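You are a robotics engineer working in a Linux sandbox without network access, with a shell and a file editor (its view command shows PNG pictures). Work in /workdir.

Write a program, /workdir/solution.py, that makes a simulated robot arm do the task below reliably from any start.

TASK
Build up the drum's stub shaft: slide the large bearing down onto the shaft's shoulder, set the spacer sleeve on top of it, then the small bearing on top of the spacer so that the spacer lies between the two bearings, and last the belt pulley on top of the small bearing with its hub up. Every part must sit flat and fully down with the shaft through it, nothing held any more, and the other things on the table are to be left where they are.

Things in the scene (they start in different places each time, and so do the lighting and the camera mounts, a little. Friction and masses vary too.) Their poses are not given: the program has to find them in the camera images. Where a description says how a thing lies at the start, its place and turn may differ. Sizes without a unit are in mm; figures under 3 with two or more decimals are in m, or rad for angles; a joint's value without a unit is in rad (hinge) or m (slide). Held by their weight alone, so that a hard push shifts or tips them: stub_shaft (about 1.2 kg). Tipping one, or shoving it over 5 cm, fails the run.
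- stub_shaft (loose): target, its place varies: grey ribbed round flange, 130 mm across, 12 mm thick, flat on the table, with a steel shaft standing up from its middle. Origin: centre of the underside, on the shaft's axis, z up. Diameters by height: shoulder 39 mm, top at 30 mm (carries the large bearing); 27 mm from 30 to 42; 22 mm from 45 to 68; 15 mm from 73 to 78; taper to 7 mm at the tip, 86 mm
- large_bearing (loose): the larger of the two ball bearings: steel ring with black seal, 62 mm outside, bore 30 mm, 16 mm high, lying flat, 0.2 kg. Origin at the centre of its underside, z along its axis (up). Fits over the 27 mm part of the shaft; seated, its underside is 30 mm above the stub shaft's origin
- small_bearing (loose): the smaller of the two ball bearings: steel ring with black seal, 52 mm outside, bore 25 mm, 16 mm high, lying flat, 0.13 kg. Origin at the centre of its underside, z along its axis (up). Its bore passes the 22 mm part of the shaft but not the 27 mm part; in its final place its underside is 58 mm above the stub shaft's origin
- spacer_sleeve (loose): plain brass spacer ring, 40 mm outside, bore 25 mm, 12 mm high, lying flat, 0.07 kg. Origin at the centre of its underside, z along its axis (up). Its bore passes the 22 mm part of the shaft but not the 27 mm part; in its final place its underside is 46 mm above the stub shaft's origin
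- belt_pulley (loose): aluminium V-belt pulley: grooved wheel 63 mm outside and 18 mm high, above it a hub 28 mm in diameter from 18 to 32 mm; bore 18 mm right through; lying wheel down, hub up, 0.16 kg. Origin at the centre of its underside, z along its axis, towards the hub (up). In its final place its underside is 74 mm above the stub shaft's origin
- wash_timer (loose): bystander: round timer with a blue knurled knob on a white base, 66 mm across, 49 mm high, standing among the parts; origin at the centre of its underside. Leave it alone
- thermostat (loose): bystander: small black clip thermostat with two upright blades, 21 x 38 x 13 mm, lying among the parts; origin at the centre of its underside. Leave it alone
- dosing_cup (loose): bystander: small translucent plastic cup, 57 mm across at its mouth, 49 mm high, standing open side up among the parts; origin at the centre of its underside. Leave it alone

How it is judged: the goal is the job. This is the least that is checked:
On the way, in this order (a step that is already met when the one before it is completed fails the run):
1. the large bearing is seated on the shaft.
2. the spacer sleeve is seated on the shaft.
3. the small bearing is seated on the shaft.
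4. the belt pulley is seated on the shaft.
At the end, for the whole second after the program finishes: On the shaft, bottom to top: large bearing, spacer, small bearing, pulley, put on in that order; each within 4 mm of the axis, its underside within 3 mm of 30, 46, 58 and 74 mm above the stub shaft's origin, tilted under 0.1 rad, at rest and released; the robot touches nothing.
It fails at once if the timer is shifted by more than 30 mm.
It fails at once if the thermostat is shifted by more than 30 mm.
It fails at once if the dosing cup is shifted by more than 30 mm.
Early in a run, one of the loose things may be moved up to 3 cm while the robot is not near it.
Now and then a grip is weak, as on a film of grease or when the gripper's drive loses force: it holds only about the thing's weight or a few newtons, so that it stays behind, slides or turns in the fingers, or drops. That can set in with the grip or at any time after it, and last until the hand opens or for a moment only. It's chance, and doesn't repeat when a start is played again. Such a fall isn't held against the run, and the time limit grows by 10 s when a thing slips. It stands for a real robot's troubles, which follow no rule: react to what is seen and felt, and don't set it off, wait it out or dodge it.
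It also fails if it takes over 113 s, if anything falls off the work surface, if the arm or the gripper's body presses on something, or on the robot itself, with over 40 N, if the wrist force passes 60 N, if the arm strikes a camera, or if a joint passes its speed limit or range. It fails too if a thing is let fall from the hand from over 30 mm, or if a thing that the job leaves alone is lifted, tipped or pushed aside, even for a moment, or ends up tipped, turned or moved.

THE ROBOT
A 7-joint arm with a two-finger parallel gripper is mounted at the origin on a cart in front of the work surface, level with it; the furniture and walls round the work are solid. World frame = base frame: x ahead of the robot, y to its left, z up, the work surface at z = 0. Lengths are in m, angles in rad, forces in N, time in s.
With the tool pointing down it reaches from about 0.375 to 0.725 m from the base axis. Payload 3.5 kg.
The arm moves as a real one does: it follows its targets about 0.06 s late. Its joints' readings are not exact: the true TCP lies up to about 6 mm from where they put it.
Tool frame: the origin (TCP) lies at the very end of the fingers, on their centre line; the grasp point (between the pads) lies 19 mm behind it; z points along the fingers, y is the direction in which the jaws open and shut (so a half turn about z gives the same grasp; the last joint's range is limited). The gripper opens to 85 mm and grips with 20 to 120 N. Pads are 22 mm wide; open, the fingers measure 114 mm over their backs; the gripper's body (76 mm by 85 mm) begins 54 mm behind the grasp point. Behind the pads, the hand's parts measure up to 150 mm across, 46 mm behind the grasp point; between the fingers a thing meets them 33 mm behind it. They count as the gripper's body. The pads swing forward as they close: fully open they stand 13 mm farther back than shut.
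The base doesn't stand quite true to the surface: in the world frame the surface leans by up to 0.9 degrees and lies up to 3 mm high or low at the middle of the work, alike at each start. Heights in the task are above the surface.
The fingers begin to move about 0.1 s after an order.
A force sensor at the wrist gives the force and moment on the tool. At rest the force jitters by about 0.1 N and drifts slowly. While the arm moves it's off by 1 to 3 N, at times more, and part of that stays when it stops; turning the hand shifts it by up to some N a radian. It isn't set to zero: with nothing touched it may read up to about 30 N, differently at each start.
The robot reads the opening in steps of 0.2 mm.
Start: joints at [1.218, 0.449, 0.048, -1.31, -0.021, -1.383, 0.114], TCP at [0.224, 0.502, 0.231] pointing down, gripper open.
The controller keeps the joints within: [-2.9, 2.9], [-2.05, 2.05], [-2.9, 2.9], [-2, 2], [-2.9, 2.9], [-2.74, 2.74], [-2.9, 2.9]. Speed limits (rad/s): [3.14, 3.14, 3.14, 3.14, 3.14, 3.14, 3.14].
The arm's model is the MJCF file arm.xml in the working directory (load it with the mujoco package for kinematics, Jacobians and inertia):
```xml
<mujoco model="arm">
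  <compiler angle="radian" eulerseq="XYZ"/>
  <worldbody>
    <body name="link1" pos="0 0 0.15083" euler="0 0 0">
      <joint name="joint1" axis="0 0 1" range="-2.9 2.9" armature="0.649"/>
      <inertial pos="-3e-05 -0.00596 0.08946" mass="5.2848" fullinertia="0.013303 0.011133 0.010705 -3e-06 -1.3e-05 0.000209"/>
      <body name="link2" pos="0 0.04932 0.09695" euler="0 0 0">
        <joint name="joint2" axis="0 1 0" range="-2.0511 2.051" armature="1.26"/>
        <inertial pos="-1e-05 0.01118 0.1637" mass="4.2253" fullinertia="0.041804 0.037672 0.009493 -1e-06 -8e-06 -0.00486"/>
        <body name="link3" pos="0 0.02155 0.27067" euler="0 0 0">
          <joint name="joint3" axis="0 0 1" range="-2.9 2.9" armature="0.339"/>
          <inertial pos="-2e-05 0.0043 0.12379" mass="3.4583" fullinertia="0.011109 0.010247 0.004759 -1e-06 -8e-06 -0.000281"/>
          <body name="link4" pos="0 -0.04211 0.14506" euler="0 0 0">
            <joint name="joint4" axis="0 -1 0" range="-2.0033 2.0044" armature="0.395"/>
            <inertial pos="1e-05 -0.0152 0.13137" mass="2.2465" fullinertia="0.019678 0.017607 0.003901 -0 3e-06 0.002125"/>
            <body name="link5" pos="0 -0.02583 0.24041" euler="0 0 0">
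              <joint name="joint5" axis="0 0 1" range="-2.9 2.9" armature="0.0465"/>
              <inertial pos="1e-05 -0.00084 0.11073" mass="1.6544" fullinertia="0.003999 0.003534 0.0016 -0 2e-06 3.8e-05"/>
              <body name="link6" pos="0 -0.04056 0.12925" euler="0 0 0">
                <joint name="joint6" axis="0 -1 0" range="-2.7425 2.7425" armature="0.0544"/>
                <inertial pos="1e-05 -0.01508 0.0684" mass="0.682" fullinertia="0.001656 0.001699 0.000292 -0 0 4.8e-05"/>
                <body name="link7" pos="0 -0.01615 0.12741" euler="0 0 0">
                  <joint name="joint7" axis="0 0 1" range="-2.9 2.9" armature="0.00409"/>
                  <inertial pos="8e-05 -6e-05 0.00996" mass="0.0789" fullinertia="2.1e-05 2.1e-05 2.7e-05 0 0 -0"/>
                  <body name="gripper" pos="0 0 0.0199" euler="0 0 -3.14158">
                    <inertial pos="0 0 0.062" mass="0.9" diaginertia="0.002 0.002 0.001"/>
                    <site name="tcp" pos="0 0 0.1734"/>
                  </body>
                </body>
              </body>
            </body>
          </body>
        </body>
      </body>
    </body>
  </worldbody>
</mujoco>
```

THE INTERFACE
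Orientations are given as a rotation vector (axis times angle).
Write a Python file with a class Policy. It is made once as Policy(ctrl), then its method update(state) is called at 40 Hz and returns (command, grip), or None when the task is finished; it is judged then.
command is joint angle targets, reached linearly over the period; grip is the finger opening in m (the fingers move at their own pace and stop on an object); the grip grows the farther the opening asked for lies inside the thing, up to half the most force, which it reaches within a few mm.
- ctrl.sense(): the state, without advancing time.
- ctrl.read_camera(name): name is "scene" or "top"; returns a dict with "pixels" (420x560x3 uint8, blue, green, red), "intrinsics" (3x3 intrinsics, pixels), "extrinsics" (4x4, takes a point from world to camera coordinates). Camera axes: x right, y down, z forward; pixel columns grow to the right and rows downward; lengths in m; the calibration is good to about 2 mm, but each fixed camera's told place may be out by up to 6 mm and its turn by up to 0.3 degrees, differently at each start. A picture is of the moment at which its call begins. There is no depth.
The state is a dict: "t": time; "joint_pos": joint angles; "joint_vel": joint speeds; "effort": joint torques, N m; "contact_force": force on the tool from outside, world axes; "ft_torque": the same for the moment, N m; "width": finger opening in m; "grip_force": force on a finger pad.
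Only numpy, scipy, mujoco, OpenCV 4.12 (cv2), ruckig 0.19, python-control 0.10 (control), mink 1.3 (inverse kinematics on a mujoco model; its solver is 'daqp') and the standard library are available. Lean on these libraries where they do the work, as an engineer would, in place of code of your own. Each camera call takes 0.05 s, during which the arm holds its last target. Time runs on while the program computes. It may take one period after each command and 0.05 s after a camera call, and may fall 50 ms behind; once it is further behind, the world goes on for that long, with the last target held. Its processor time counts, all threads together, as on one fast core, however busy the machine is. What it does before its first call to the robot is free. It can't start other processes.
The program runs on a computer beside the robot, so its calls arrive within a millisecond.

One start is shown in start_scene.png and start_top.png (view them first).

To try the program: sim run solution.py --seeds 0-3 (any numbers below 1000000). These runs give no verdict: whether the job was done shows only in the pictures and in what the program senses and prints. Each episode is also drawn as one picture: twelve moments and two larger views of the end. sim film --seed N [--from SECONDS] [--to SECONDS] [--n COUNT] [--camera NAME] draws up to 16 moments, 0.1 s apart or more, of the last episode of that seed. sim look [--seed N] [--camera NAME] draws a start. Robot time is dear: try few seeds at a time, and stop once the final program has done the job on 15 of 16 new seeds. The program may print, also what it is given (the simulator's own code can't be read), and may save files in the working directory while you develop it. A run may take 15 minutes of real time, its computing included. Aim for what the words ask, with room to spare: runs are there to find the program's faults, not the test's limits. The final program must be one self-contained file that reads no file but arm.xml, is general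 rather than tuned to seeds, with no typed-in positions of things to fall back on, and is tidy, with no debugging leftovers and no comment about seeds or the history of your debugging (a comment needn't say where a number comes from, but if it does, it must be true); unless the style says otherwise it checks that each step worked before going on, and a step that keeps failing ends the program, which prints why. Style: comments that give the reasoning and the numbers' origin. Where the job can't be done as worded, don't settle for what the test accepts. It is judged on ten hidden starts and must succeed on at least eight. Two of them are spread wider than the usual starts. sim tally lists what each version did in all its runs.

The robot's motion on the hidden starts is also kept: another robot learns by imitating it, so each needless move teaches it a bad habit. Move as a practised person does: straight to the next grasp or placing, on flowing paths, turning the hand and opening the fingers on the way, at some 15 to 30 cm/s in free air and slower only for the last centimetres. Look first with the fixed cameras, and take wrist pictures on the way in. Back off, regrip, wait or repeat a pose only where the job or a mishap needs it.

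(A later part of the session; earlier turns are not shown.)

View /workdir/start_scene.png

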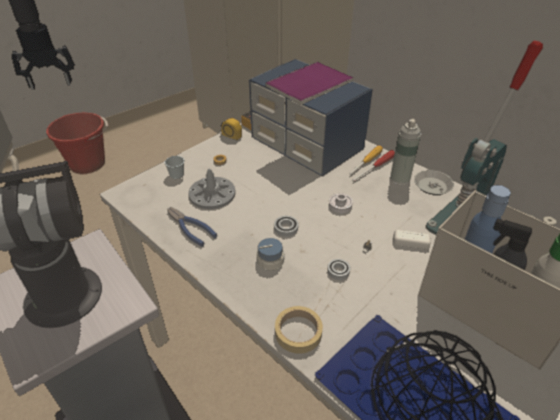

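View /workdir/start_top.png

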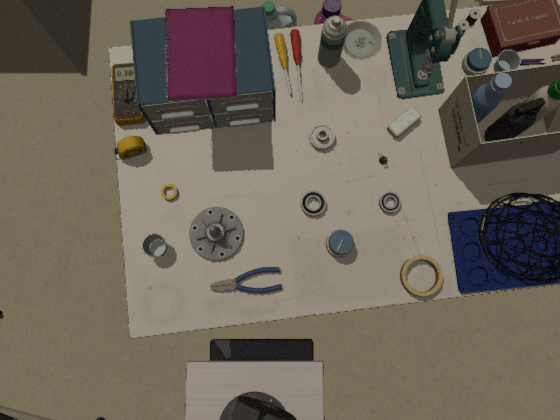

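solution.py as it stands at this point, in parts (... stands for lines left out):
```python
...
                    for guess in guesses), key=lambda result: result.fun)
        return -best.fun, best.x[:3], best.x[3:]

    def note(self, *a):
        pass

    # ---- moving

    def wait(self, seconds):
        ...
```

```bash
cd /workdir; cp solution.py dev/v2.py; python - <<'E'
import re
s=open('solution.py').read()
s=re.sub(r'(?m)^ *self\.note\(.*\n','',s).replace("    def note(self, *a):\n        pass\n\n","")
open('solution.py','w').write(s)
E
awk 'length>120{print FILENAME": "FNR": "length}' solution.py; wc -l solution.py; sed -n 1,470p solution.py
```

```bash
cd /workdir; sed -n '471,760p' solution.py
```

```bash
cd /workdir; sed -n '761,$p' solution.py
```

```text
solution.py: 409: 124
solution.py: 604: 123
1166 solution.py
"""Builds up the stub shaft: large bearing, spacer, small bearing, pulley.

Seeing    Every part is a solid of revolution, so it is drawn as a camera should see it and the
          drawing is fitted to the picture.
Knowing   The cameras' told poses are out by more than the 1.5 mm radial play of the bores. One
          Kalman filter holds the cameras' errors, the things' places and the part's place in the
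          hand. Seeing the held part and the shaft in the same picture cancels those errors.
Moving    A move is a sum of overlapping jerk-limited strokes, which rounds its corners.
Feeling   The wrist force guards each descent, centres a bore on the tapers and tells the seat.

Lengths are in m unless a name or comment says mm. Places are in the bench frame (see BENCH).
"""
from collections import deque
from dataclasses import dataclass
from itertools import product

import cv2
import mink
import mujoco
import numpy as np
import ruckig
from scipy.optimize import approx_fprime, brentq, minimize
from scipy.spatial.transform import Rotation

cv2.setNumThreads(1)
MM = 1e-3
DT = 1 / 40
UP = np.array([0.0, 0.0, 1.0])


class Mishap(Exception):
    """A step went wrong and is worth another try."""


class Bump(Mishap):
    """The wrist felt something where nothing should be."""


class Slip(Mishap):
    """The fingers lost the part, or hold it too weakly to lift it."""

    def __init__(self, place, what):
        super().__init__(what)
        self.place = place  # where the part would be, were it still held


class Failure(Exception):
    """The job can't go on."""


def rigid(turn=(0, 0, 0), shift=(0, 0, 0)):
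    matrix = np.eye(4)
    matrix[:3, :3] = cv2.Rodrigues(np.array(turn, float))[0]
    matrix[:3, 3] = shift
    return matrix


def attitude(yaw, lean_x=0.0, lean_y=0.0):
    """A turn about the vertical, then a lean about a level axis."""
    return (rigid((lean_x, lean_y, 0)) @ rigid(yaw * UP))[:3, :3]


def lean_of(axis):
    """The lean that takes the vertical to this axis."""
    return Rotation.align_vectors(axis, UP)[0].as_rotvec()[:2]


# ------------------------------------------------------------------------------------ the things
# A shape lists surfaces in the order a camera above sees them cover each other. Sizes in mm:
#   ("wall", r0, z0, r1, z1, surface)   ("face", r, z, surface)   ("bore", r, z0, z1, surface)
# Sizes are the task's, but for the seals' radii (fitted to pictures) and the pulley's groove and
# the flange's boss (judged from pictures).

@dataclass(frozen=True)
class Thing:
    name: str
    shape: tuple
    radius: float
    height: float
    seat: float = 0.0       # height of the underside on the finished shaft
    grip_width: float = 0.0
    grip_height: float = 0.0  # of the fingertips above the underside
    brass: bool = False
    likeness: float = 1.0   # how well the drawing can match; scores are divided by it

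    @property
    def approach_width(self):
        """12 mm to spare on each side, for the cameras' error."""
        return min(self.grip_width + 0.024, 0.085)

    @property
    def release_width(self):
        return self.grip_width + 0.014


def bearing_shape(outside, bore, seal_in, seal_out):
    return (("wall", outside, 0, outside, 16, "side"), ("face", outside, 16, "steel"),
            ("face", seal_out, 16, "seal"), ("face", seal_in, 16, "steel"),
            ("bore", bore, 0, 16, "bore"))


SPACER_SHAPE = (("wall", 20, 0, 20, 12, "side"), ("face", 20, 12, "brass"),
                ("bore", 12.5, 0, 12, "bore"))
PULLEY_SHAPE = (("wall", 31.5, 0, 31.5, 2, "side"), ("wall", 31.5, 2, 22, 7, "groove"),
                ("wall", 31.5, 15.5, 31.5, 18, "side"), ("face", 31.5, 18, "wheel"),
                ("face", 28.5, 18, "step"), ("face", 27, 18, "wheel"),
                ("wall", 14, 18, 14, 32, "hub"), ("face", 14, 32, "hub top"), ("bore", 9, 0, 32, "bore"))
PIN = ((13.5, 30), (13.5, 42), (11, 45), (11, 68), (7.5, 73), (7.5, 78), (3.5, 86))
SHAFT_SHAPE = (("wall", 65, 0, 65, 12, "rim"), ("face", 65, 12, "cast"),
               ("wall", 24, 12, 24, 22, "boss"), ("wall", 19.5, 22, 19.5, 30, "boss"),
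               ("face", 19.5, 30, "steel"),
               *(("wall", *low, *high, "pin") for low, high in zip(PIN, PIN[1:])))

SHAFT = Thing("stub shaft", SHAFT_SHAPE, 0.065, 0.086, likeness=0.8)  # its ribs and holes aren't drawn
# The fingertips stay 3 mm or more above a ring's underside, so that they touch neither the table
# nor the part below. The pulley is taken by its hub: it then hangs upright by its own weight.
PARTS = (Thing("large bearing", bearing_shape(31, 15, 20, 26.2), 0.031, 0.016, 0.030, 0.062, 0.005),
         Thing("spacer", SPACER_SHAPE, 0.020, 0.012, 0.046, 0.040, 0.003, brass=True),
         Thing("small bearing", bearing_shape(26, 12.5, 17.2, 21.5), 0.026, 0.016, 0.058, 0.052, 0.0035),
         Thing("pulley", PULLEY_SHAPE, 0.0315, 0.032, 0.074, 0.028, 0.021))
THINGS = (SHAFT, *PARTS)
OVER_CLUTTER = 0.055  # the tallest bystander is 49 mm high

# Rough brightness against the table's in the same light, and the share of the light that is left
# in a shadow; fitted to pictures. They serve the coarse search only: the fine fit frees all colours.
TONE = {"table": 1.0, "side": 0.85, "steel": 1.0, "seal": 0.37, "bore": 0.85, "brass": 0.8, "groove": 1.0,
        "wheel": 1.0, "step": 0.85, "hub": 0.85, "hub top": 1.0, "cast": 0.68, "rim": 0.67, "boss": 0.8, "pin": 0.77}
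AMBIENT = 0.7


# --------------------------------------------------------------------------------------- the arm
# Bench frame -> base frame. z = 0 is the surface as the joint readings put it, from touching it
# with the fingertips across the work area. The task says its lean is alike at each start.
BENCH = rigid(turn=(0.0064, -0.0115, 0), shift=(0, 0, 0.0004))
TOOL_DOWN = np.diag([1.0, -1.0, -1.0])  # tool frame <-> hand frame, whose z points up the hand
SWIVEL = -0.55          # joint 3: with the elbow leaning out, joint 4 stays in range down to 0.38 m
REACH = (0.36, 0.74)    # the task's 0.375 to 0.725, and the cameras' error
FREE_SPEED = 0.27
NEAR_SPEED = 0.06       # the last centimetres to a grasp
LAG = 0.075             # the task's 0.06 s, and half a period of interpolation


def pad_setback(width):
    """How far the fingertips stand behind the TCP; measured by touching the table."""
    return np.interp(width, [0, 0.030, 0.045, 0.060, 0.072, 0.085],
                     [0, 0.0003, 0.0019, 0.0048, 0.0079, 0.0126])


def reachable_yaw(yaw, place):
    """The same grasp with the hand half a turn round, if the last joint needs that. It stands at
    about (bearing - yaw - 0.3) and ends at -2.9."""
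    return yaw - np.pi if yaw - np.arctan2(place[1], place[0]) > 2.3 else yaw


def hand_boxes(width):
    """The hand as boxes (half x, inner y, outer y, bottom, top) about the TCP, mirrored in y:
    fingers, linkage and body. From the task's sizes, the linkage's rounded up."""
    tips, jaw = pad_setback(width), width / 2
    return ((0.012, jaw, jaw + 0.0145, tips, tips + 0.040),
            (0.018, max(jaw - 0.008, 0), jaw + 0.032, tips + 0.035, 0.110),
            (0.038, 0, 0.043, 0.073, 0.330))


class Stroke:
    """A rest-to-rest change of the pose (x, y, z, yaw, lean about x, lean about y, elbow swivel),
    which may bow sideways."""

    def __init__(self, change, speed, bow=0.0):
        self.change = np.r_[change, np.zeros(7 - len(change))]
        self.bow = bow
        self.start = 0.0
        # A turn counts as 0.2 m a radian, which holds it to 1.35 rad/s at full speed.
        self.length = max(np.linalg.norm(self.change[:3]), 0.2 * np.abs(self.change[3:]).max(), 1e-5)
        goal = ruckig.InputParameter(1)
        goal.target_position = [self.length]
        goal.max_velocity, goal.max_acceleration, goal.max_jerk = [speed], [0.9], [5.0]
        self.profile = ruckig.Trajectory(1)
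        ruckig.Ruckig(1).calculate(goal, self.profile)
        self.duration = self.profile.duration

    @property
    def end(self):
        return self.start + self.duration

    def time_at(self, distance):
        """Time from the stroke's start until it has covered the distance."""
        if not 0 < distance < self.length - 1e-6:
            return 0.0 if distance <= 0 else self.duration
        return brentq(lambda t: self.profile.at_time(t)[0][0] - distance, 0, self.duration)

    def at_share(self, share):
        offset = self.change * share
        if self.bow:
            dx, dy = self.change[:2] / np.linalg.norm(self.change[:2])
            offset[:2] += 4 * share * (1 - share) * self.bow * np.array([-dy, dx])
        return offset

    def at(self, clock):
        time = np.clip(clock - self.start, 0, self.duration)
        return self.at_share(self.profile.at_time(time)[0][0] / self.length)


class Arm:
    """Turns strokes into joint targets, with the tool pointing down."""

    def __init__(self):
        self.model = mujoco.MjModel.from_xml_path("arm.xml")
        self.data = mujoco.MjData(self.model)
        self.solver = mink.Configuration(self.model)
        self.tool_task = mink.FrameTask("tcp", "site", position_cost=10.0, orientation_cost=3.0)
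        self.elbow_task = mink.PostureTask(self.model, cost=np.eye(7)[2] * 0.3)
        # The model's ranges are a little wider than the controller's, hence the margin.
        self.limits = [mink.ConfigurationLimit(self.model, min_distance_from_limits=0.02)]
        self.strokes = []
        self.clock = 0.0    # the strokes' time: it stands while a picture is taken
        self.pace = 1.0
        self.history = deque(maxlen=12)
        self.trim = np.zeros(2)
        self.base = None

    def read(self, state):
        self.time, self.width = state["t"], state["width"]
        self.force = np.array(state["contact_force"])
        self.grip_force = state["grip_force"]
        self.data.qpos[:] = state["joint_pos"]
        mujoco.mj_kinematics(self.model, self.data)
        self.joints = (self.data.xpos[2:] - BENCH[:3, 3]) @ BENCH[:3, :3]
        self.tcp = (self.data.site_xpos[0] - BENCH[:3, 3]) @ BENCH[:3, :3]
        self.hand = BENCH[:3, :3].T @ self.data.site_xmat[0].reshape(3, 3) @ TOOL_DOWN
        if self.base is None:
            self.solver.update(self.data.qpos)
            yaw = np.arctan2(self.hand[1, 0], self.hand[0, 0])
            self.base = np.r_[self.tcp, yaw, lean_of(self.hand[:, 2]), self.data.qpos[2]]
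            self.free_force = self.force
            self.opening = self.width

    @property
    def load(self):
        """The wrist force less what it read when the hand last moved freely."""
        return self.force - self.free_force

    def tare(self):
        """Follows the sensor's wandering zero, unless something is being touched."""
        if np.linalg.norm(self.load) < 5.0:
            self.free_force = self.free_force + 0.12 * self.load

    @property
    def target(self):
        return self.base + sum(stroke.at(self.clock) for stroke in self.strokes)

    @property
    def goal(self):
        """Where the strokes under way will end."""
        return self.base + sum(stroke.change for stroke in self.strokes)

    def add(self, stroke, start=0.0):
        stroke.start = max(start, self.clock)
        self.strokes.append(stroke)
        return stroke

    def halt(self):
        self.base, self.strokes, self.pace = self.target, [], 1.0

    def command(self):
        self.clock += DT * self.pace
        self.base = self.base + sum(s.change for s in self.strokes if s.end <= self.clock)
        self.strokes = [s for s in self.strokes if s.end > self.clock]
        x, y, z, *angles, swivel = self.target

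        # Joint friction leaves the TCP 2 to 4 mm off its path for half a second (measured).
        # Feeding back the sideways error, at a gain below one because of the lag, cuts that.
        self.history.append((self.time + DT / 2, x, y))
        times, xs, ys = np.array(self.history).T
        due = [np.interp(self.time - LAG + DT / 2, times, values) for values in (xs, ys)]
        self.trim += 0.35 * (0.4 * np.clip(due - self.tcp[:2], -0.003, 0.003) - self.trim)

        tool = rigid(shift=(x + self.trim[0], y + self.trim[1], z))
        tool[:3, :3] = attitude(*angles) @ TOOL_DOWN
        self.tool_task.set_target(mink.SE3.from_matrix(BENCH @ tool))
        self.elbow_task.set_target(np.eye(7)[2] * swivel)
        before = self.solver.q
        for _ in range(2):
            velocity = mink.solve_ik(self.solver, [self.tool_task, self.elbow_task], DT, "daqp",
                                     damping=1e-4, limits=self.limits)
            self.solver.integrate_inplace(velocity, DT)
        step = self.solver.q - before
        self.solver.update(before + step / max(1, np.abs(step).max() / (2.2 * DT)))  # limit: 3.14 rad/s
        return self.solver.q, self.opening

    def outline(self):
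        """Corner points of convex pieces that together cover the hand and the arm."""
        pieces = [self.tcp + np.array(list(product((-x, x), (side * y0, side * y1), (z0, z1)))) @ self.hand.T
                  for x, y0, y1, z0, z1 in hand_boxes(self.width) for side in (-1, 1)]
        cube = 0.055 * np.array(list(product((-1, 1), repeat=3)))
        return pieces + [np.vstack([a + cube, b + cube]) for a, b in zip(self.joints[:4], self.joints[1:5])]


# ---------------------------------------------------------------------------------------- seeing
BLUR = {"top": 0.45, "scene": 0.75}  # pixels, fitted to pictures
FINE = 4                             # drawings have this many points to a pixel
CIRCLE = np.array([(np.cos(a), np.sin(a), 0) for a in np.linspace(0, 2 * np.pi, 40, endpoint=False)])


def project(camera, points):
    image = points @ camera[:, :3].T + camera[:, 3]
    return image[..., :2] / image[..., 2:]


def back_project(camera, pixel, z):
    x, y, scale = np.linalg.solve(np.c_[camera[:, :2], camera[:, 2] * z + camera[:, 3]], np.r_[pixel, 1])
    return np.array([x / scale, y / scale, z])


def cylinder(place, radius, bottom, top):
    return place + np.vstack([CIRCLE * radius + UP * bottom, CIRCLE * radius + UP * top])


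def disc(radius):
    return cv2.getStructuringElement(cv2.MORPH_ELLIPSE, (2 * radius + 1,) * 2)


def detail(image):
    """Drops what changes slowly across a picture, which is mostly light and shade."""
    return image - cv2.GaussianBlur(image, (0, 0), 2.5)


def crop(image, corner, size):
    columns, rows = (np.clip(np.arange(c, c + s), 0, n - 1)
                     for c, s, n in zip(corner, size, image.shape[1::-1]))
    return image[np.ix_(rows, columns)]


class Picture:
    def __init__(self, name, shot, arm, table_colour=None):
        self.name = name
        self.intrinsics = np.array(shot["intrinsics"])
        self.extrinsics = np.array(shot["extrinsics"]) @ BENCH
        self.eye = np.linalg.inv(self.extrinsics)[:3, 3]
        self.tcp, self.hand, self.robot = arm.tcp, arm.hand, arm.outline()
        if table_colour is None:  # most of what lies within reach is bare table
            spots = np.array(list(product(np.linspace(0.35, 0.65, 20), np.linspace(-0.3, 0.3, 30), [0])))
            columns, rows = np.int32(project(self.intrinsics @ self.extrinsics[:3], spots)).T
            table_colour = np.median(shot["pixels"][rows, columns], axis=0)
        self.table_colour = table_colour
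        self.colour = np.float32(shot["pixels"]) / np.float32(table_colour)
        blue, green, red = cv2.split(self.colour)
        # Logarithms make contrast the same in light and shade; the offsets tame noise in the dark.
        self.grey = detail(np.log((blue + green + red) / 3 + 0.25))
        self.blueness = detail(np.log((blue + 0.1) / (red + 0.1)))


class Drawing:
    """A thing as a camera would see it in a pose, and the fitting of that to the picture."""

    def __init__(self, thing, picture, camera, place, lean=(0, 0), hidden_by=()):
        self.thing, self.picture, self.camera, self.place = thing, picture, camera, place
        self.turn = attitude(0, *lean)
        self.origin = project(camera, place)
        outlines = [np.vstack([self.ring(*step[1:3]), self.ring(*step[3:5])]) if step[0] == "wall"
                    else self.ring(*step[1:3]) for step in thing.shape]
        extent = np.vstack(outlines)
        self.corner = np.int32(np.floor(extent.min(0))) - 4
        self.size = np.int32(np.ceil(extent.max(0))) + 5 - self.corner
        # Each surface with the last step that draws it. The table is number 0.
        self.surfaces = {"table": ("face", np.inf, 0), **{step[-1]: step for step in thing.shape}}
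        self.labels = np.zeros(self.size[::-1] * FINE, np.uint8)
        for step, outline in zip(thing.shape, outlines):
            label = list(self.surfaces).index(step[-1])
            if step[0] == "bore":
                mouth = self.area([self.ring(step[1], step[3])])
                self.labels[mouth] = label
                self.labels[mouth & self.area([outline])] = 0
            else:
                self.labels[self.area([outline])] = label
        # The fit uses the thing and two pixels round it, less what is hidden and one pixel round that.
        hidden = self.area([project(camera, piece) for piece in hidden_by])
        region = self.shrink(cv2.dilate(np.uint8(self.labels > 0), disc(9))) > 0.5
        self.mask = region & (self.shrink(cv2.dilate(np.uint8(hidden), disc(5))) < 0.3)
        self.in_view = self.mask.sum() / region.sum()

    def ring(self, radius, z, shift=0.0):
        """Pixels of a circle of the shape, in mm. Filling paints about 0.35 mm beyond an outline."""
        return project(self.camera, self.place + ((CIRCLE * (radius - 0.35) + UP * z) @ self.turn.T + shift) * MM)

    def area(self, outlines):
        canvas = np.zeros_like(self.labels)
        for outline in outlines:
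            points = np.int32(np.round(((outline - self.corner + 0.5) * FINE - 0.5) * 16))
            cv2.fillConvexPoly(canvas, cv2.convexHull(points), 1, cv2.LINE_8, 4)
        return canvas > 0

    def shrink(self, image, scale=1):
        return cv2.resize(np.float32(image), tuple(self.size * scale), interpolation=cv2.INTER_AREA)

    def soften(self, image, scale=1):
        return cv2.GaussianBlur(self.shrink(image, scale), (0, 0), scale * BLUR[self.picture.name])

    def brightness(self, light):
        """Matt shading with cast shadows. light: the way to the lamp, scaled to z = 1; or None for
        a thing in the hand's shadow, seen against the lit table."""
        tone = np.float32([TONE[surface] for surface in self.surfaces])[self.labels]
        if light is None:
            return tone * np.where(self.labels > 0, AMBIENT, 1)
        # A wall's normal follows from how far a point lies to the side of the axis, as seen.
        facing = (self.picture.eye - self.place) * (1, 1, 0)
        facing /= np.linalg.norm(facing)
        side = np.cross(UP, facing)
        to_mm = np.linalg.inv((project(self.camera, self.place + MM * np.array([side, facing])) - self.origin).T)[0]
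        columns, rows = ((np.arange(n * FINE) + 0.5) / FINE - 0.5 + c for n, c in zip(self.size, self.corner - self.origin))
        across = to_mm[0] * columns + to_mm[1] * rows[:, None]
        lit = np.ones(self.labels.shape)
        for label, (kind, radius, z, *rest) in enumerate(self.surfaces.values()):
            here = self.labels == label
            if kind != "face":
                slope = np.arctan2(radius - rest[0], rest[1] - z) if kind == "wall" else 0.0
                sine = np.clip(across[here] / (radius + 2), -1, 1) * (-1 if kind == "bore" else 1)
                level = sine * (side @ light) + np.sqrt(1 - sine ** 2) * (facing @ light)
                lit[here] = np.maximum(level * np.cos(slope) + np.sin(slope), 0)
                if slope < 0.8:  # steep walls are taken to be free of cast shadows
                    continue
                z = rest[1] - 2
            if label or self.place[2] < 0.003:  # the table is shaded only by what lies on it
                shadow = self.area([np.vstack([self.ring(r, h, (z - h) * light) for r, h in (step[1:3], step[3:5])])
                                    for step in self.thing.shape if step[0] == "wall" and step[2] >= z])
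                if not label:
                    shadow &= ~self.area([self.ring(step[1], step[3], -step[3] * light)
                                          for step in self.thing.shape if step[0] == "bore"])
                lit[here & shadow] = 0
        return tone * (AMBIENT + (1 - AMBIENT) * lit)

    def scores(self, reach, light):
        """Normalised correlation with the picture for each shift up to reach pixels (or a pair)."""
        if self.in_view < 0.3:
            return np.zeros(np.broadcast_to(2 * reach + 1, 2)[::-1], np.float32)
        if self.thing.brass:  # its colour shows in any light
            image, pattern = self.picture.blueness, self.soften(self.labels == 0)
        else:
            image, pattern = self.picture.grey, np.log(self.soften(self.brightness(light)) + 0.25)
        image = crop(image, self.corner - reach, self.size + 2 * reach)
        mask, pattern = np.float32(self.mask), detail(pattern)
        pattern = (pattern - pattern[self.mask].mean()) * mask
        match, total, squares = (cv2.matchTemplate(a, b, cv2.TM_CCORR)
                                 for a, b in ((image, pattern), (image, mask), (image * image, mask)))
        energy = (pattern * pattern).sum()
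        # The added energy keeps faint marks on the table from scoring.
        spread = squares - total ** 2 / mask.sum() + 0.15 * energy
        return match / np.sqrt(spread * energy + 1e-9) / self.thing.likeness

    def search(self, reach, light):
        """The best score, and the shift that gives it."""
        _, score, _, best = cv2.minMaxLoc(self.scores(reach, light))
        return score, np.array(best) - reach

    def refine(self, shift):
        """The pixel of the thing's origin, to about a tenth. Gauss-Newton on the shift, with the
        surfaces' colours solved for each time and misfits (shadow edges, ribs) weighted down."""
        seen = crop(self.picture.colour, self.corner + shift, self.size)[self.mask]
        v, u = ((index - index.mean()) / index.std() for index in np.nonzero(self.mask))
        one = np.ones_like(u)
        # A face has one colour, a wall's varies across it, and the ground's in both directions.
        terms = [(k, term) for k, step in enumerate(self.surfaces.values()) for term in
                 ((one, u, v, u * v, u * u, v * v) if k == 0 else (one,) if step[0] == "face" else (one, u, u * u))]
        # Each surface's share of each pixel, kept at half-pixel steps for shifting.
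        shares = np.dstack([self.soften(self.labels == k, 2) for k in range(len(self.surfaces))])
        which, shading = [k for k, _ in terms], np.array([term for _, term in terms]).T

        def basis(offset):
            sample = np.c_[2 * np.eye(2), 0.5 - 2 * offset]
            cover = cv2.warpAffine(shares, sample, tuple(self.size), borderMode=cv2.BORDER_REPLICATE,
                                   flags=cv2.INTER_LINEAR | cv2.WARP_INVERSE_MAP)
```

```text
            return cover[self.mask][:, which] * shading

        offset, weight = np.zeros(2), one
        for _ in range(6):
            design = basis(offset)
            weighted = design.T * weight
            solve = np.linalg.solve(weighted @ design + 0.01 * np.eye(len(which)), weighted)
            colours = solve @ seen
            misfit = seen - design @ colours
            slopes = [(basis(offset + step) - basis(offset - step)) @ colours * 2 for step in np.eye(2) / 4]
            slopes = np.stack([slope - design @ (solve @ slope) for slope in slopes], axis=-1)
            error = np.sqrt((misfit ** 2).mean(1))
            weight = 1 / (1 + (error / max(2 * np.median(error), 0.02)) ** 2)
            normal = np.einsum("n,nca,ncb->ab", weight, slopes, slopes) + 1e-6 * np.eye(2)
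            offset += np.clip(np.linalg.solve(normal, np.einsum("n,nca,nc->a", weight, slopes, misfit)), -0.6, 0.6)
        return self.origin + shift + offset


# --------------------------------------------------------------------------------------- knowing
class Belief:
    """Extended Kalman filter over the poses' errors, the things' places and the grip."""

    CAMERA = {"top": slice(0, 6), "scene": slice(6, 12)}  # turn, shift
    ROBOT = slice(12, 18)   # true bench against the one the joints read: turn, shift
    GRIP = slice(18, 21)    # the held part's origin from the TCP, along the hand's x, y and up
    PLACE = {thing: slice(21 + 3 * k, 24 + 3 * k) for k, thing in enumerate(THINGS)}
    MID_WORK = rigid(shift=(0.55, 0, 0))

    def __init__(self):
        self.mean = np.zeros(21 + 3 * len(THINGS))
        # The joints' errors are the same at each start; this is the filter's own estimate of their
        # effect, pooled over trial runs.
        self.mean[self.ROBOT] = 0.0008, 0.0008, 0.0025, -0.002, 0.0024, -0.0018
        # Deviations: about half the task's bounds of 0.3 degrees and 6 mm.
        self.cov = np.diag(np.r_[([0.0022] * 3 + [0.003] * 3) * 3, np.zeros(len(self.mean) - 18)] ** 2)

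    def place(self, thing):
        return self.mean[self.PLACE[thing]].copy()

    @property
    def grip(self):
        return self.mean[self.GRIP].copy()

    def camera(self, picture, state=None):
        state = self.mean if state is None else state
        own, robot = (rigid(*state[part].reshape(2, 3)) for part in (self.CAMERA[picture.name], self.ROBOT))
        robot = self.MID_WORK @ robot @ np.linalg.inv(self.MID_WORK)
        return picture.intrinsics @ (own @ picture.extrinsics @ robot)[:3]

    def restart(self, part, value, deviation):
        self.mean[part] = value
        self.cov[part, :] = self.cov[:, part] = 0
        self.loosen(part, deviation)

    def loosen(self, part, deviation):
        self.cov[part, part] += np.diag(np.square(deviation))

    def observe(self, predict, measured, deviation):
        """Takes a measurement in, unless it is over four deviations from what was expected."""
        slope = np.atleast_2d(approx_fprime(self.mean, predict, 1e-6))
        spread = slope @ self.cov @ slope.T + deviation ** 2 * np.eye(len(slope))
        surprise = measured - predict(self.mean)
        if surprise @ np.linalg.solve(spread, surprise) > 4 ** 2:
            return False
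        gain = np.linalg.solve(spread, slope @ self.cov).T
        self.mean += gain @ surprise
        self.cov -= gain @ spread @ gain.T
        return True

    def lay(self, thing, place):
        """Starts a thing's place afresh: anywhere near, but at that height."""
        self.restart(self.PLACE[thing], place, (0.03, 0.03, 0.0004))

    def see(self, thing, picture, pixel, deviation):
        return self.observe(lambda state: project(self.camera(picture, state), state[self.PLACE[thing]]),
                            pixel, deviation)

    def held_place(self, picture, state=None):
        return picture.tcp + picture.hand @ (self.mean if state is None else state)[self.GRIP]

    def see_held(self, picture, pixel, deviation):
        return self.observe(lambda state: project(self.camera(picture, state), self.held_place(picture, state)),
                            pixel, deviation)

    def take(self, part, tcp, hand):
        """The jaws centre a part between them; along the pads and in height it stays as it lay."""
        self.restart(self.GRIP, 0.0, (0.05, 0.0003, 0.05))
        self.observe(lambda state: ((state[self.PLACE[part]] - tcp) @ hand - state[self.GRIP])[::2],
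                     np.zeros(2), 0.0006)


class Clutter:
    """Whatever else stands on the bench, as points (x, y, height, weight) on a 5 mm grid."""

    CELL = 0.005

    def __init__(self, top, side, belief, known):
        xs, ys = np.arange(0.2, 0.9, self.CELL), np.arange(-0.65, 0.6, self.CELL)
        places = np.dstack(np.meshgrid(xs, ys))

        def flatten(image, picture, z=0.0):
            grid = np.array([[self.CELL, 0, xs[0]], [0, self.CELL, ys[0]], [0, 0, z], [0, 0, 1]])
            return cv2.warpPerspective(image, belief.camera(picture) @ grid, (len(xs), len(ys)),
                                       flags=cv2.INTER_LINEAR | cv2.WARP_INVERSE_MAP, borderValue=1)

        def close(mask, radius):
            return cv2.morphologyEx(np.uint8(mask), cv2.MORPH_CLOSE, disc(radius))

        def wider_than(mask, radius):
            return cv2.morphologyEx(np.uint8(mask), cv2.MORPH_OPEN, disc(radius))

        # Not bare table: a colour or an edge beyond what its stains and scratches show in pictures.
        busy = {picture: close((np.abs(picture.colour - 1).max(2) > 0.17) | (np.abs(picture.grey) > 0.05), 3)
                for picture in (top, side)}
        covered = flatten(busy[top], top)
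        # The floor beside the bench is no obstacle, so only the bare table's hull counts, drawn out
        # 30 cm to the back and right, where the bench runs on under the clutter.
        rim = cv2.convexHull(cv2.findNonZero(wider_than(1 - covered, 6)))
        rim = cv2.convexHull(np.vstack([rim + np.int32(step) for step in product((0, 60), (0, -60))]))
        covered &= cv2.fillConvexPoly(np.zeros_like(covered), rim, 1)
        for thing in known:  # these move, so they are added where they stand when asked
            covered[np.linalg.norm(places - belief.place(thing)[:2], axis=2) < thing.radius + 0.012] = 0

        # Small things reach as high as the side view shows no table through them.
        height, filled = 0.015 * covered, covered.copy()
        for z in np.arange(0.015, OVER_CLUTTER, 0.01):
            filled &= flatten(busy[top], top, z) & flatten(busy[side], side, z)
            height[filled > 0] = min(z + 0.01, OVER_CLUTTER)
        # A patch over 6 cm wide that looks alike from both sides is most likely a shadow. It still
        # counts a little, as a plain wall can look so too.
        above, aslant = (cv2.GaussianBlur(flatten(picture.colour, picture), (0, 0), 1) for picture in (top, side))
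        shadow = wider_than(np.abs(above - aslant).max(2) < 0.09, 6)
        # Anything else over 9 cm wide is furniture, and is taken to stand higher than the hand goes.
        furniture = cv2.dilate(wider_than(close(covered & (1 - shadow), 3), 9), disc(2)) & close(covered, 3) & (1 - shadow)
        height[furniture > 0] = 0.2
        self.points = np.dstack([places, height, np.where(shadow, 0.08, 1.0)])[height > 0]

    def add(self, points):
        self.points = np.vstack([self.points, self.weighed(points)])

    def furniture_within(self, place, distance):
        tall = self.points[self.points[:, 2] > 2 * OVER_CLUTTER]
        return (np.linalg.norm(tall[:, :2] - place[:2], axis=1) < distance).any()

    @staticmethod
    def weighed(points):
        """Points on outlines lie sparser than the grid and are surely solid, so they count more."""
        return np.c_[points, np.full(len(points), 5.0)]

    def crowding(self, pose, width, also=()):
        """Cost of what comes within 15 mm of the hand: a cell that touches it counts its weight."""
        points = np.vstack([self.points[np.abs(self.points[:, :2] - pose[:2]).max(1) < 0.1],
                            *map(self.weighed, also)])
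        x, y, z = ((points[:, :3] - pose[:3]) @ attitude(pose[3])).T
        gap = np.full(len(points), np.inf)
        for half_x, _, half_y, bottom, _ in hand_boxes(width):
            outside = np.maximum([np.abs(x) - half_x, np.abs(y) - half_y, 2 * (bottom - z)], 0)
            gap = np.minimum(gap, np.linalg.norm(outside, axis=0))
        return np.maximum(1 - gap / 0.015, 0) ** 2 @ points[:, 3]


# --------------------------------------------------------------------------------------- the job
# Correlation scores. In trial pictures, things in the light scored 0.6 to 0.9 and clutter up to 0.5.
SEEN, SURE = 0.45, 0.55
OVER_SHAFT = SHAFT.height + 0.005
CARRY_HEIGHT = 0.115    # of a held part's underside: room to swing down onto the shaft
MOST_LEAN = 0.8         # beyond this the hand's body would meet the table before the pads a part
# The fingers are sent 11 mm inside a part. A sound grip then reads about 60 N and, the pads giving,
# 3 mm less than the part's size (measured); with the part gone they close on.
SQUEEZE, LOST, FIRM = 0.011, 0.007, 20.0
TRIES = 6


class Policy:
    """The steps are generators: each yield lets one control period pass."""

    def __init__(self, ctrl):
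        self.ctrl = ctrl
        self.arm = Arm()
        self.belief = Belief()
        self.clutter = self.scene_eye = None
        self.table_colour = {}
        self.light = UP         # the way to the lamp; overhead until measured
        self.stack = []         # the parts seated so far
        self.lean = None        # of the present part, if it has fallen onto something
        self.unseen = set()     # parts whose place is only a guess so far
        self.holding = False
        self.steps = self.job()

    def update(self, state):
        self.arm.read(state)
        try:
            next(self.steps)
        except StopIteration:
            return None
        except (Failure, Mishap) as why:
            print(f"Stopped at {self.arm.time:.1f} s: {why}")
            return None
        return self.arm.command()

    def job(self):
        self.survey()
        for part in PARTS:
            yield from self.install(part)
            self.stack.append(part)
        # The fingertips end 3 cm above the pulley's hub.
        away = self.arm.add(Stroke(UP * max(0.135 - self.arm.goal[2], 0), FREE_SPEED))
        while self.arm.clock < away.end + LAG:
            yield
        print(f"Done at {self.arm.time:.1f} s: all four parts are seated")

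    def install(self, part):
        if part in self.unseen:
            yield from self.search(part)
        home = self.belief.place(part)  # a free, flat place to which it can go back
        trouble = None
        for _ in range(TRIES):
            try:
                if trouble and (yield from self.recover(part, trouble, home)):
                    print(f"{self.arm.time:.1f} s, {part.name}: seen to be seated")
                    return
                yield from self.pick(part)
                if self.lean is None:
                    home = self.belief.place(part)
                yield from self.carry(part)
                yield from self.slide_down(part)
                return
            except Mishap as mishap:
                print(f"{self.arm.time:.1f} s, {part.name}: {mishap}")
                trouble = mishap
        raise Failure(f"the {part.name} was not seated in {TRIES} tries; in the last, {trouble}")

    @property
    def waiting(self):
        """The parts after the present one whose places are known."""
        return [part for part in PARTS[len(self.stack) + 1:] if part not in self.unseen]

    # ---- looking

    def picture(self, name):
        self.arm.read(self.ctrl.sense())
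        picture = Picture(name, self.ctrl.read_camera(name), self.arm, self.table_colour.get(name))
        self.table_colour[name] = picture.table_colour
        return picture

    def drawing(self, thing, picture, place, hidden_by=(), lean=(0, 0)):
        return Drawing(thing, picture, self.belief.camera(picture), place, lean, [*picture.robot, *hidden_by])

    def candidates(self, thing, picture):
        """The three likeliest places of a thing lying flat within reach. Its look changes with
        the angle of view, so it is drawn anew for each 13 cm tile."""
        camera, found = self.belief.camera(picture), []
        for x, y in product(np.arange(0.18, 0.75, 0.13), np.arange(-0.52, 0.55, 0.13)):
            if REACH[0] - 0.08 < np.hypot(x, y) < REACH[1] + 0.06:
                drawing = Drawing(thing, picture, camera, np.array([x, y, 0]))
                score, shift = drawing.search(31, self.light)
                place = back_project(camera, drawing.origin + shift, 0)
                if REACH[0] - 0.03 < np.linalg.norm(place) < REACH[1] + 0.03:
                    found.append((score, place))
        best = []
        for _, place in sorted(found, key=lambda item: -item[0]):
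            if all(np.linalg.norm(place - other) > 0.02 for other in best):
                best.append(place)
        return best[:3]

    def spot(self, thing, pictures):
        """(score, place, views) of the likeliest candidate; a view is (drawing, score, shift)."""
        options = []
        for place in self.candidates(thing, pictures[0]):
            drawings = [self.drawing(thing, picture, place) for picture in pictures]
            # The cameras may disagree by some 2 cm, or 7 pixels.
            views = [(d, *d.search(reach, self.light)) for d, reach in zip(drawings, (2, 7))]
            options.append((np.mean([score for _, score, _ in views]), place, views))
        return max(options, key=lambda option: option[0])

    def measure_light(self, drawings):
        """Climbs from overhead to the lamp direction whose shading fits the drawings best."""
        def fit(light):
            return sum(drawing.search(7, light)[0] for drawing in drawings)

        for step, count in ((0.65, 8), (0.3, 5), (0.15, 4)):
            self.light = max([self.light, *(self.light + step * CIRCLE[::len(CIRCLE) // count])], key=fit)

    def survey(self):
        """Finds the five things. Seeing them in both pictures also squares the cameras."""
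        pictures = [self.picture("top"), self.picture("scene")]
        *plain, pulley = THINGS
        found = {thing: self.spot(thing, pictures) for thing in plain}
        # The pulley is as bright as the table and shows only by its shading, so that comes first.
        self.measure_light([view[0] for thing in plain if not thing.brass for view in found[thing][2]])
```

```text
        found[pulley] = self.spot(pulley, pictures)
        for thing, (_, place, views) in found.items():
            self.belief.lay(thing, place)
            views = [(drawing, *drawing.search(7, self.light)) for drawing, _, _ in views]
            if np.mean([score for _, score, _ in views]) < (SEEN if thing is SHAFT else SURE):
                self.unseen.add(thing)  # perhaps in the arm's shadow, which will move
                continue
            for drawing, score, shift in views:
                if score > SEEN:
                    self.belief.see(thing, drawing.picture, drawing.refine(shift), 0.15)
        if SHAFT in self.unseen:
            raise Failure("the stub shaft is not to be seen within reach")
        self.scene_eye = pictures[1].eye
        self.clutter = Clutter(*pictures, self.belief, set(THINGS) - self.unseen)

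    def stack_outline(self):
        place = self.belief.place(SHAFT)
        return [cylinder(place, part.radius, part.seat, part.seat + part.height) for part in self.stack]

    def track(self, thing, picture, hidden_by=()):
        """Looks for a thing within 4 cm of its place and takes that in. False if it isn't seen."""
        belief, place = self.belief, self.belief.place(thing)
        drawing = self.drawing(thing, picture, place, [*hidden_by, *self.stack_outline()])
        reach = np.int32(np.ceil((drawing.ring(40, 0) - drawing.origin).max(0)))
        score, shift = drawing.search(reach, self.light)
        if score < SURE:
            return False
        pixel = drawing.refine(shift)
        belief.loosen(belief.PLACE[thing], (0.0007, 0.0007, 0))  # a small nudge is always possible
        if not belief.see(thing, picture, pixel, 0.3):  # too far off for that: it has been moved
            belief.lay(thing, back_project(drawing.camera, pixel, place[2]))
            belief.see(thing, picture, pixel, 0.3)
        return True

    def see_held(self, part, picture, deviation):
        """Measures the part's place in the hand. In deep shade it may not show; the place then
        stays as reckoned at the grasp, and the force does the rest."""
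        belief = self.belief
        drawing = self.drawing(part, picture, belief.held_place(picture), lean=lean_of(picture.hand[:, 2]))
        score, shift = max((drawing.search(5, light) for light in (self.light, None)), key=lambda found: found[0])
        if score < SURE:
            return
        pixel = drawing.refine(shift)
        if not belief.see_held(picture, pixel, deviation):
            # Too far off for the cameras' error: it has slid, which its weight makes likeliest downwards.
            belief.loosen(belief.GRIP, (0.002, 0, 0.006))
            belief.see_held(picture, pixel, deviation)

    def sighting(self, part, pictures, place, lean=(0, 0), reach=0):
        """Mean score of a part in this pose, over the pictures in which it would show."""
        shaft, scores = self.belief.place(SHAFT), []
        for picture in pictures:
            if np.linalg.norm((place - shaft)[:2]) < 0.02:  # on the shaft: only the tip is in front
                low = place[2] + part.height
                hidden_by = [cylinder(shaft, 0.008, low, SHAFT.height)] if low < SHAFT.height else []
            else:
                hidden_by = [piece for piece in (cylinder(shaft, 0.011, 0.03, SHAFT.height), *self.stack_outline())
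                             if np.linalg.norm(piece.mean(0) - picture.eye) < np.linalg.norm(place - picture.eye)]
            drawing = self.drawing(part, picture, place, hidden_by, lean)
            if drawing.in_view > 0.5:
                scores.append(drawing.search(reach, self.light)[0])
        # One view alone is more easily fooled.
        return np.mean(scores) - 0.12 * (len(scores) == 1) if scores else 0.0

    def find_flat(self, part, pictures):
        """(score, place) of the best sight of a part flat on the table, clear of the other things."""
        others = (SHAFT, *self.waiting)
        places = [place for picture in pictures for place in self.candidates(part, picture)
                  if all(np.linalg.norm(place - self.belief.place(other)) > other.radius + part.radius - 0.004
                         for other in others)]
        return max(((self.sighting(part, pictures, place, reach=1), place) for place in places),
                   key=lambda found: found[0], default=(0.0, None))

    def find_raised(self, part, pictures, near):
        """(score, place, lean) of a part that fell on something, within 12 cm of near. For each
        lean, the top view's best match gives a ray, and the side view a height along it. The best
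        of these, and the part's seat, are then tuned to both views."""
        cameras = [self.belief.camera(picture) for picture in pictures]
        leans = [(0.0, 0.0)] + [angle * CIRCLE[k, :2] for angle, step in ((0.25, 5), (0.5, 4), (0.8, 4), (1.4, 4))
                                for k in range(0, len(CIRCLE), step)]
        ranked = []
        for lean in leans:
            top, side = (Drawing(part, picture, camera, np.r_[near[:2], 0.02], lean)
                         for picture, camera in zip(pictures, cameras))
            score, shift = top.search(50, self.light)
            ray = np.array([back_project(cameras[0], top.origin + shift, z) for z in np.arange(0, 0.095, 0.002)])
            columns, rows = np.clip(np.int32(np.round(project(cameras[1], ray) - side.origin)) + 90, 0, 180).T
            along = cv2.dilate(side.scores(90, self.light), disc(1))[rows, columns]
            ranked.append((score + along.max(), np.r_[ray[along.argmax()], lean]))
        guesses = [guess for _, guess in sorted(ranked, key=lambda item: -item[0])[:2]]
        guesses.append(np.r_[self.belief.place(SHAFT) + UP * part.seat, 0, 0])
        steps = np.vstack([np.zeros(5), np.diag([0.002, 0.002, 0.003, 0.12, 0.12])])
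        best = min((minimize(lambda pose: -self.sighting(part, pictures, pose[:3], pose[3:]), guess,
                             method="Nelder-Mead", options=dict(initial_simplex=guess + steps, maxfev=80))
                    for guess in guesses), key=lambda result: result.fun)
        return -best.fun, best.x[:3], best.x[3:]

    # ---- moving

    def wait(self, seconds):
        for _ in range(round(seconds / DT)):
            yield

    def follow(self, until, holding=None, limit=20.0):
        """Runs the strokes up to a time, watching the grip and the wrist force."""
        arm = self.arm
        least = np.linalg.norm(arm.load)  # closing pads press a part on the table with 10 to 25 N
        while arm.clock < until:
            yield
            if holding:
                self.check_grip(holding)
            arm.tare()
            least = min(least, np.linalg.norm(arm.load))
            if np.linalg.norm(arm.load) > least + limit:
                arm.halt()
                arm.base[:3] = arm.tcp
                raise Bump("the hand met something")

    def brake(self):
        while self.arm.strokes and self.arm.pace > 0.1:
            self.arm.pace -= 0.1
            yield
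        self.arm.halt()

    def check_grip(self, part):
        arm = self.arm
        place = arm.tcp + arm.hand @ self.belief.grip
        if arm.width < part.grip_width - LOST:
            self.holding = False
            raise Slip(place, "it slipped out of the fingers")
        # Still within 4 mm of the table, a weak grip is better renewed than carried on with.
        if arm.grip_force < FIRM and place[2] < 0.004:
            arm.opening, self.holding = part.approach_width, False
            raise Slip(place, "the grip went weak")

    def best_yaw(self, place, width, at_shaft=False):
        """Jaws across the scene camera's line of sight, so that it sees a part between them and
        measures best the very direction the jaws shift it in; turned from there for room."""
        sight = np.arctan2(*(place - self.scene_eye)[1::-1])
        others = [cylinder(self.belief.place(part), part.radius, 0, part.height) for part in self.waiting]
        if not at_shaft:
            shaft = self.belief.place(SHAFT)
            others += [cylinder(shaft, SHAFT.radius, 0, 0.012), cylinder(shaft, 0.02, 0, SHAFT.height),
                       *self.stack_outline()]
        turns = np.radians(np.arange(-90, 91, 7.5))
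        costs = [self.clutter.crowding(np.r_[place, sight + turn], width, others) + 4 * turn ** 2 for turn in turns]
        return reachable_yaw(sight + turns[np.argmin(costs)], place)

    def crossing(self, start, end, z):
        """The level stroke between two poses, bowed only as much as tall things or the arm's
        inner reach ask for."""
        change = np.r_[end[:2] - start[:2], 0, end[3:6] - start[3:6], SWIVEL - start[6]]
        if np.linalg.norm(change[:2]) < 0.08:
            return Stroke(change, FREE_SPEED)
        options = []
        for bow in (0, 0.02, -0.02, 0.04, -0.04, 0.07, -0.07, 0.1, -0.1):
            stroke = Stroke(change, FREE_SPEED, bow)
            poses = [np.r_[start[:2], z, start[3:]] + stroke.at_share(s) for s in np.linspace(0.06, 0.94, 12)]
            radii = np.array([np.hypot(*pose[:2]) for pose in poses])
            cost = sum(self.clutter.crowding(pose, 0.085) for pose in poses) \
                + 2000 * (np.maximum(REACH[0] - radii, 0) + np.maximum(radii - REACH[1], 0)).sum()
            options.append((cost + 150 * abs(bow), stroke))
            if cost == 0:
                break
        return min(options, key=lambda option: option[0])[1]

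    def gates(self, place, lowest):
        """Pairs (TCP height, distance): below that height the hand may stray only that far from
        place. One is for the bystanders, one for the shaft. lowest: what hangs below the TCP."""
        room = np.linalg.norm((self.belief.place(SHAFT) - place[:3])[:2]) - 0.085
        return (OVER_CLUTTER + lowest, 0.006), (OVER_SHAFT + lowest, max(room, 0.003))

    def rise_and_cross(self, end, top, lowest):
        """Lifts the TCP to top, and sets off for above end as early as the gates allow."""
        arm, start = self.arm, self.arm.goal
        rise = arm.add(Stroke(UP * max(top - start[2], 0), FREE_SPEED))
        cross = self.crossing(start, end, top)
        return arm.add(cross, rise.start + max(rise.time_at(height - start[2]) - cross.time_at(distance)
                                               for height, distance in self.gates(start, lowest)))

    def travel(self, end, lowest, opening=None):
        """Up, over and down to a pose; hands back control a little before arriving."""
        arm = self.arm
        if np.linalg.norm(end[:2] - arm.goal[:2]) < 0.006 and np.abs(end[3:6] - arm.goal[3:6]).max() < 0.1:
            yield from self.follow(arm.add(Stroke(end - arm.goal[:6], FREE_SPEED)).end - 0.22)
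            return
        top = max(OVER_SHAFT + lowest + 0.015, end[2])
        cross = self.rise_and_cross(end, top, lowest)
        if arm.goal[2] > top + 0.02:  # from high up, come down along the way
            glide = Stroke(UP * (top - arm.goal[2]), np.clip(0.15 / cross.duration, 0.04, FREE_SPEED))
            arm.add(glide, cross.end - 0.2 - glide.duration)
        top = arm.goal[2]
        down = Stroke(UP * (end[2] - top), FREE_SPEED)
        arm.add(down, cross.start + max(cross.time_at(cross.length - distance) - down.time_at(top - height)
                                        for height, distance in self.gates(end, lowest)))
        yield from self.follow(cross.start + cross.time_at(0.01))
        if opening:
            arm.opening = opening
        yield from self.follow(max(stroke.end for stroke in arm.strokes) - 0.22 if arm.strokes else 0)

    # ---- the steps

    def grasp_pose(self, part):
        lean = np.zeros(2) if self.lean is None else self.lean
        axis = attitude(0, *lean)[:, 2]
        place = self.belief.place(part) + axis * (part.grip_height - pad_setback(part.grip_width))
        yaw = self.best_yaw(place, part.approach_width)
        if np.linalg.norm(lean) > 0.12:  # jaws level, or the lower finger would meet the table
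            turn = (np.arctan2(axis[1], axis[0]) - yaw + np.pi / 2) % np.pi - np.pi / 2
            yaw = reachable_yaw(yaw + turn, place)
        return np.r_[place, yaw, lean]

    def approach(self, part):
        """Brings the open fingers astride the part."""
        arm, belief = self.arm, self.belief
        pose = self.grasp_pose(part)
        # The fast move ends with the fingertips 3 cm above the part; the slow one overlaps its end.
        stand_off = part.height + 0.03 - part.grip_height \
            + pad_setback(part.grip_width) - pad_setback(part.approach_width)
        above = pose + np.r_[attitude(0, *pose[4:])[:, 2] * stand_off, 0, 0, 0]
        if np.linalg.norm(above[:2] - arm.goal[:2]) < 0.006:  # already over it, after a slip
            above[2] = np.clip(arm.goal[2], pose[2], above[2])
        lowest = 0.05 * np.linalg.norm(pose[4:]) - pad_setback(min(part.approach_width, arm.opening))
        yield from self.travel(above, lowest, part.approach_width)

        if self.lean is None:  # a last look, as it may have been moved since
            self.track(part, self.picture("scene"))
            if np.linalg.norm(belief.place(part)[:2] - pose[:2]) > 0.006:
                pose = self.grasp_pose(part)
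                shift = arm.add(Stroke((pose - arm.goal[:6]) * (1, 1, 0, 1, 0, 0), 0.15))
                yield from self.follow(shift.end - 0.3)
            pose[:2] = belief.place(part)[:2]
        try:
            last = arm.add(Stroke(pose[:3] - arm.goal[:3], NEAR_SPEED))
            yield from self.follow(last.end - 0.08, limit=8.0)  # the fingers take 0.1 s to start
        except Bump:
            arm.base[2] += 0.0015
            # Beside a fallen part, the fingertips may just have met what it lies on.
            if self.lean is None or np.linalg.norm(arm.tcp - pose[:3]) > 0.005:
                tips = np.outer((-1, 1), arm.hand[:, 1]) * (arm.width / 2 + 0.007)
                self.clutter.add(arm.tcp + tips + 0.02 * UP)  # so the next try turns the hand
                raise

    def pick(self, part):
        arm, belief = self.arm, self.belief
        yield from self.approach(part)
        arm.opening = part.grip_width - SQUEEZE
        deadline = arm.time + 0.6  # closing takes 0.3 s
        while arm.grip_force < 2 * FIRM or arm.width > part.grip_width + 0.002:
            yield
            if arm.load[2] > 12.0:  # the pads swing forward as they close
                arm.base[2] += 0.0006
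            if arm.time > deadline and -LOST < arm.width - part.grip_width < 0.002:
                raise Slip(belief.place(part), "the grip is weak")
            if arm.time > deadline:
                raise Mishap(f"the fingers closed to {arm.width / MM:.0f} mm, so not on the part")
        self.holding = True
        picture = self.picture("scene")
        belief.take(part, picture.tcp, picture.hand)
        self.see_held(part, picture, 0.4)
        if not self.track(SHAFT, picture):  # the arm may be in the way
            self.track(SHAFT, self.picture("top"))

    def over_shaft(self, yaw):
        return (self.belief.place(SHAFT) - attitude(yaw) @ self.belief.grip)[:2]

    def carry(self, part):
        """Brings the part over the shaft's tip, already sinking, and lines the two up by sight."""
        arm, belief = self.arm, self.belief
        hang = -belief.grip[2]
        if self.lean is not None:  # it may lie under the stack's edge, so draw it out the way the hand came
            yield from self.follow(arm.add(Stroke(arm.hand[:, 2] * 0.03, 0.15)).end - 0.25, part)
        self.lean = None
        yaw = self.best_yaw(belief.place(SHAFT) + UP * (part.seat + hang), part.release_width, at_shaft=True)
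        cross = self.rise_and_cross(np.r_[self.over_shaft(yaw), 0, yaw, 0, 0], CARRY_HEIGHT + hang, hang)
        dip = Stroke(UP * (SHAFT.height + 0.015 + hang - arm.goal[2]), 0.05)
        arm.add(dip, cross.end + 0.1 - dip.duration)
        yield from self.follow(cross.end - 0.05, part)

        picture = self.picture("scene")
        belief.loosen(belief.GRIP, (0.001, 0.001, 0.0005))  # the arm's error differs from place to place
        self.see_held(part, picture, 0.25)
        self.track(SHAFT, picture, [cylinder(belief.held_place(picture), part.radius, 0, part.height)])
        shift = arm.add(Stroke(self.over_shaft(yaw) - arm.goal[:2], 0.15))
        if shift.length > 0.004:
            yield from self.follow(shift.end - 0.1, part)

    def slide_down(self, part):
        """Lowers the part, giving way to the tapers, until the seat is felt; then lets go."""
        arm = self.arm
        seat = part.seat - self.belief.grip[2]
        speed, lowest, progress_time = 0.0, np.inf, arm.time
        while True:
            yield
            self.check_grip(part)
            left = arm.tcp[2] - seat
            if part.seat + left > SHAFT.height + 0.003:
                arm.tare()
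            push, sideways = arm.load[2], np.linalg.norm(arm.load[:2])
            felt = push > 3.5 and abs(left) < 0.002
            if left < lowest - 0.001:
                lowest, progress_time = left, arm.time
            if felt or left < -0.002 or arm.time > progress_time + 1.0:
                break
            # Yield at 2.5 mm/s a newton, past the sensor's error while moving.
            if sideways > 1.2:
                arm.base[:2] += arm.load[:2] / sideways * min(0.0025 * (sideways - 1.2), 0.015) * DT
            # The arm is 7 to 25 N/mm stiff (measured), so the seat is met at 12 mm/s, and on any
            # touch the target is drawn back to just below where the hand is.
            cruise = np.clip(5 * (arm.target[2] - seat), 0.012, 0.045)
            speed = min(speed + 0.25 * DT, cruise * np.clip(1.25 - push / 8, -0.3, 1))
            arm.base[2] -= speed * DT
            if push > 4.0:
                arm.base[2] += max(arm.tcp[2] - 0.0015 - arm.target[2], 0)
        arm.base[2] += max(arm.tcp[2] - 0.0004 - arm.target[2], 0)
        # Stopped short but well over the tip, it has probably slid or turned in the fingers and
        # will settle by itself; a fall of 20 mm is well under the 30 allowed.
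        if left > min(0.020, SHAFT.height - part.seat - 0.005):
            raise Mishap(f"it stuck {left / MM:.0f} mm above its seat")
        yield from self.release(part)
        if not felt:
            raise Mishap("its seat was not felt where it should be")
        print(f"{arm.time:.1f} s, {part.name}: seated, felt {left / MM:+.1f} mm from the height expected")

    def release(self, part):
        """Opens the fingers, and meanwhile looks whether the waiting parts are still in their places."""
        arm = self.arm
        arm.opening, self.holding = part.release_width, False
        yield
        for name in ("top", "scene") if self.waiting else ():
            picture = self.picture(name)
            for other in self.waiting:
                self.track(other, picture)
        deadline = arm.time + 1.0
        while arm.width < part.grip_width + 0.004:
            yield
            if arm.time > deadline:
                raise Failure("the fingers don't open")

    # ---- after a mishap

    def recover(self, part, trouble, home):
        """Empties the hand and finds the part again. True if it turns out to be seated."""
        arm, belief = self.arm, self.belief
        yield from self.brake()
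        if self.holding:
            yield from self.set_down(part, home)
        near_shaft = np.linalg.norm((arm.tcp - belief.place(SHAFT))[:2]) < 0.02
        arm.opening = part.release_width if near_shaft else part.approach_width
        self.lean = None
        yield from self.wait(0.3)  # the part comes to rest and the fingers open
        if isinstance(trouble, Slip) and np.linalg.norm(trouble.place - home) < 0.025:
            belief.restart(belief.PLACE[part], np.r_[trouble.place[:2], home[2]], (0.002, 0.002, 0.0004))
            return False  # it stayed behind, right under the hand
        return (yield from self.search(part, fell_near=arm.tcp))

    def search(self, part, fell_near=None):
        """Finds a part whose place isn't known. True if it is on its seat."""
        arm, belief = self.arm, self.belief
        bearing = np.arctan2(arm.tcp[1], arm.tcp[0])
        # If the part can't be made out from here, the arm or its shadow is in the way. The arm then
        # swings left, away from both cameras' lines of sight, at most to where it started.
        for swing in (0, 0.55, 1.1):
            if swing:
                aside = attitude(min(bearing + swing, 1.15)) @ (0.48, 0, 0.2)
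                yield from self.travel(np.r_[aside, arm.goal[3], 0, 0], 0.03)
                yield from self.wait(0.3)
            pictures = [self.picture("top"), self.picture("scene")]
            for picture in pictures:
                self.track(SHAFT, picture)
            flat, place = self.find_flat(part, pictures)
            if swing and fell_near is not None and flat < 0.8:  # a little tilt hardly spoils the flat match
                score, raised, lean = self.find_raised(part, pictures, fell_near)
                off_seat = np.linalg.norm(raised - belief.place(SHAFT) - UP * part.seat)
                # Five free figures fit a little better than two, hence the handicap.
                if score > max(flat + 0.08, SURE):
                    if off_seat < 0.004 and np.linalg.norm(lean) < 0.15:
                        return True
                    if np.linalg.norm(lean) > MOST_LEAN:
                        break
                    belief.restart(belief.PLACE[part], raised, (0.002,) * 3)
                    self.lean = lean
                    return False
            if flat > (SEEN if swing > 1 else SURE):
                if self.clutter.furniture_within(place, 0.04):  # the hand's body is 76 mm thick
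                    raise Failure(f"the {part.name} lies too close to the furniture for the hand")
                belief.lay(part, place)
                for picture in pictures:
                    self.track(part, picture)
                return False
        raise Failure(f"the {part.name} can't be found, or lies on its side or upside down")

    def set_down(self, part, home):
        """Takes a part that won't go on back to its place, to be grasped afresh."""
        arm = self.arm
        hang = -self.belief.grip[2]
        yaw = self.best_yaw(home, part.approach_width)
        # It may hang askew, as much as its radius lower than it should.
        yield from self.travel(np.r_[home[:2], hang + part.radius + 0.01, yaw, 0, 0], hang + 0.02)
        yield from self.wait(0.2)
        while arm.load[2] < 4.0 and arm.tcp[2] > hang - 0.001:
            arm.base[2] -= np.clip(3 * (arm.target[2] - hang), 0.012, 0.03) * DT
            yield
        arm.base[2] = arm.tcp[2]
        arm.opening, self.holding = part.approach_width, False
        yield from self.wait(0.3)
```

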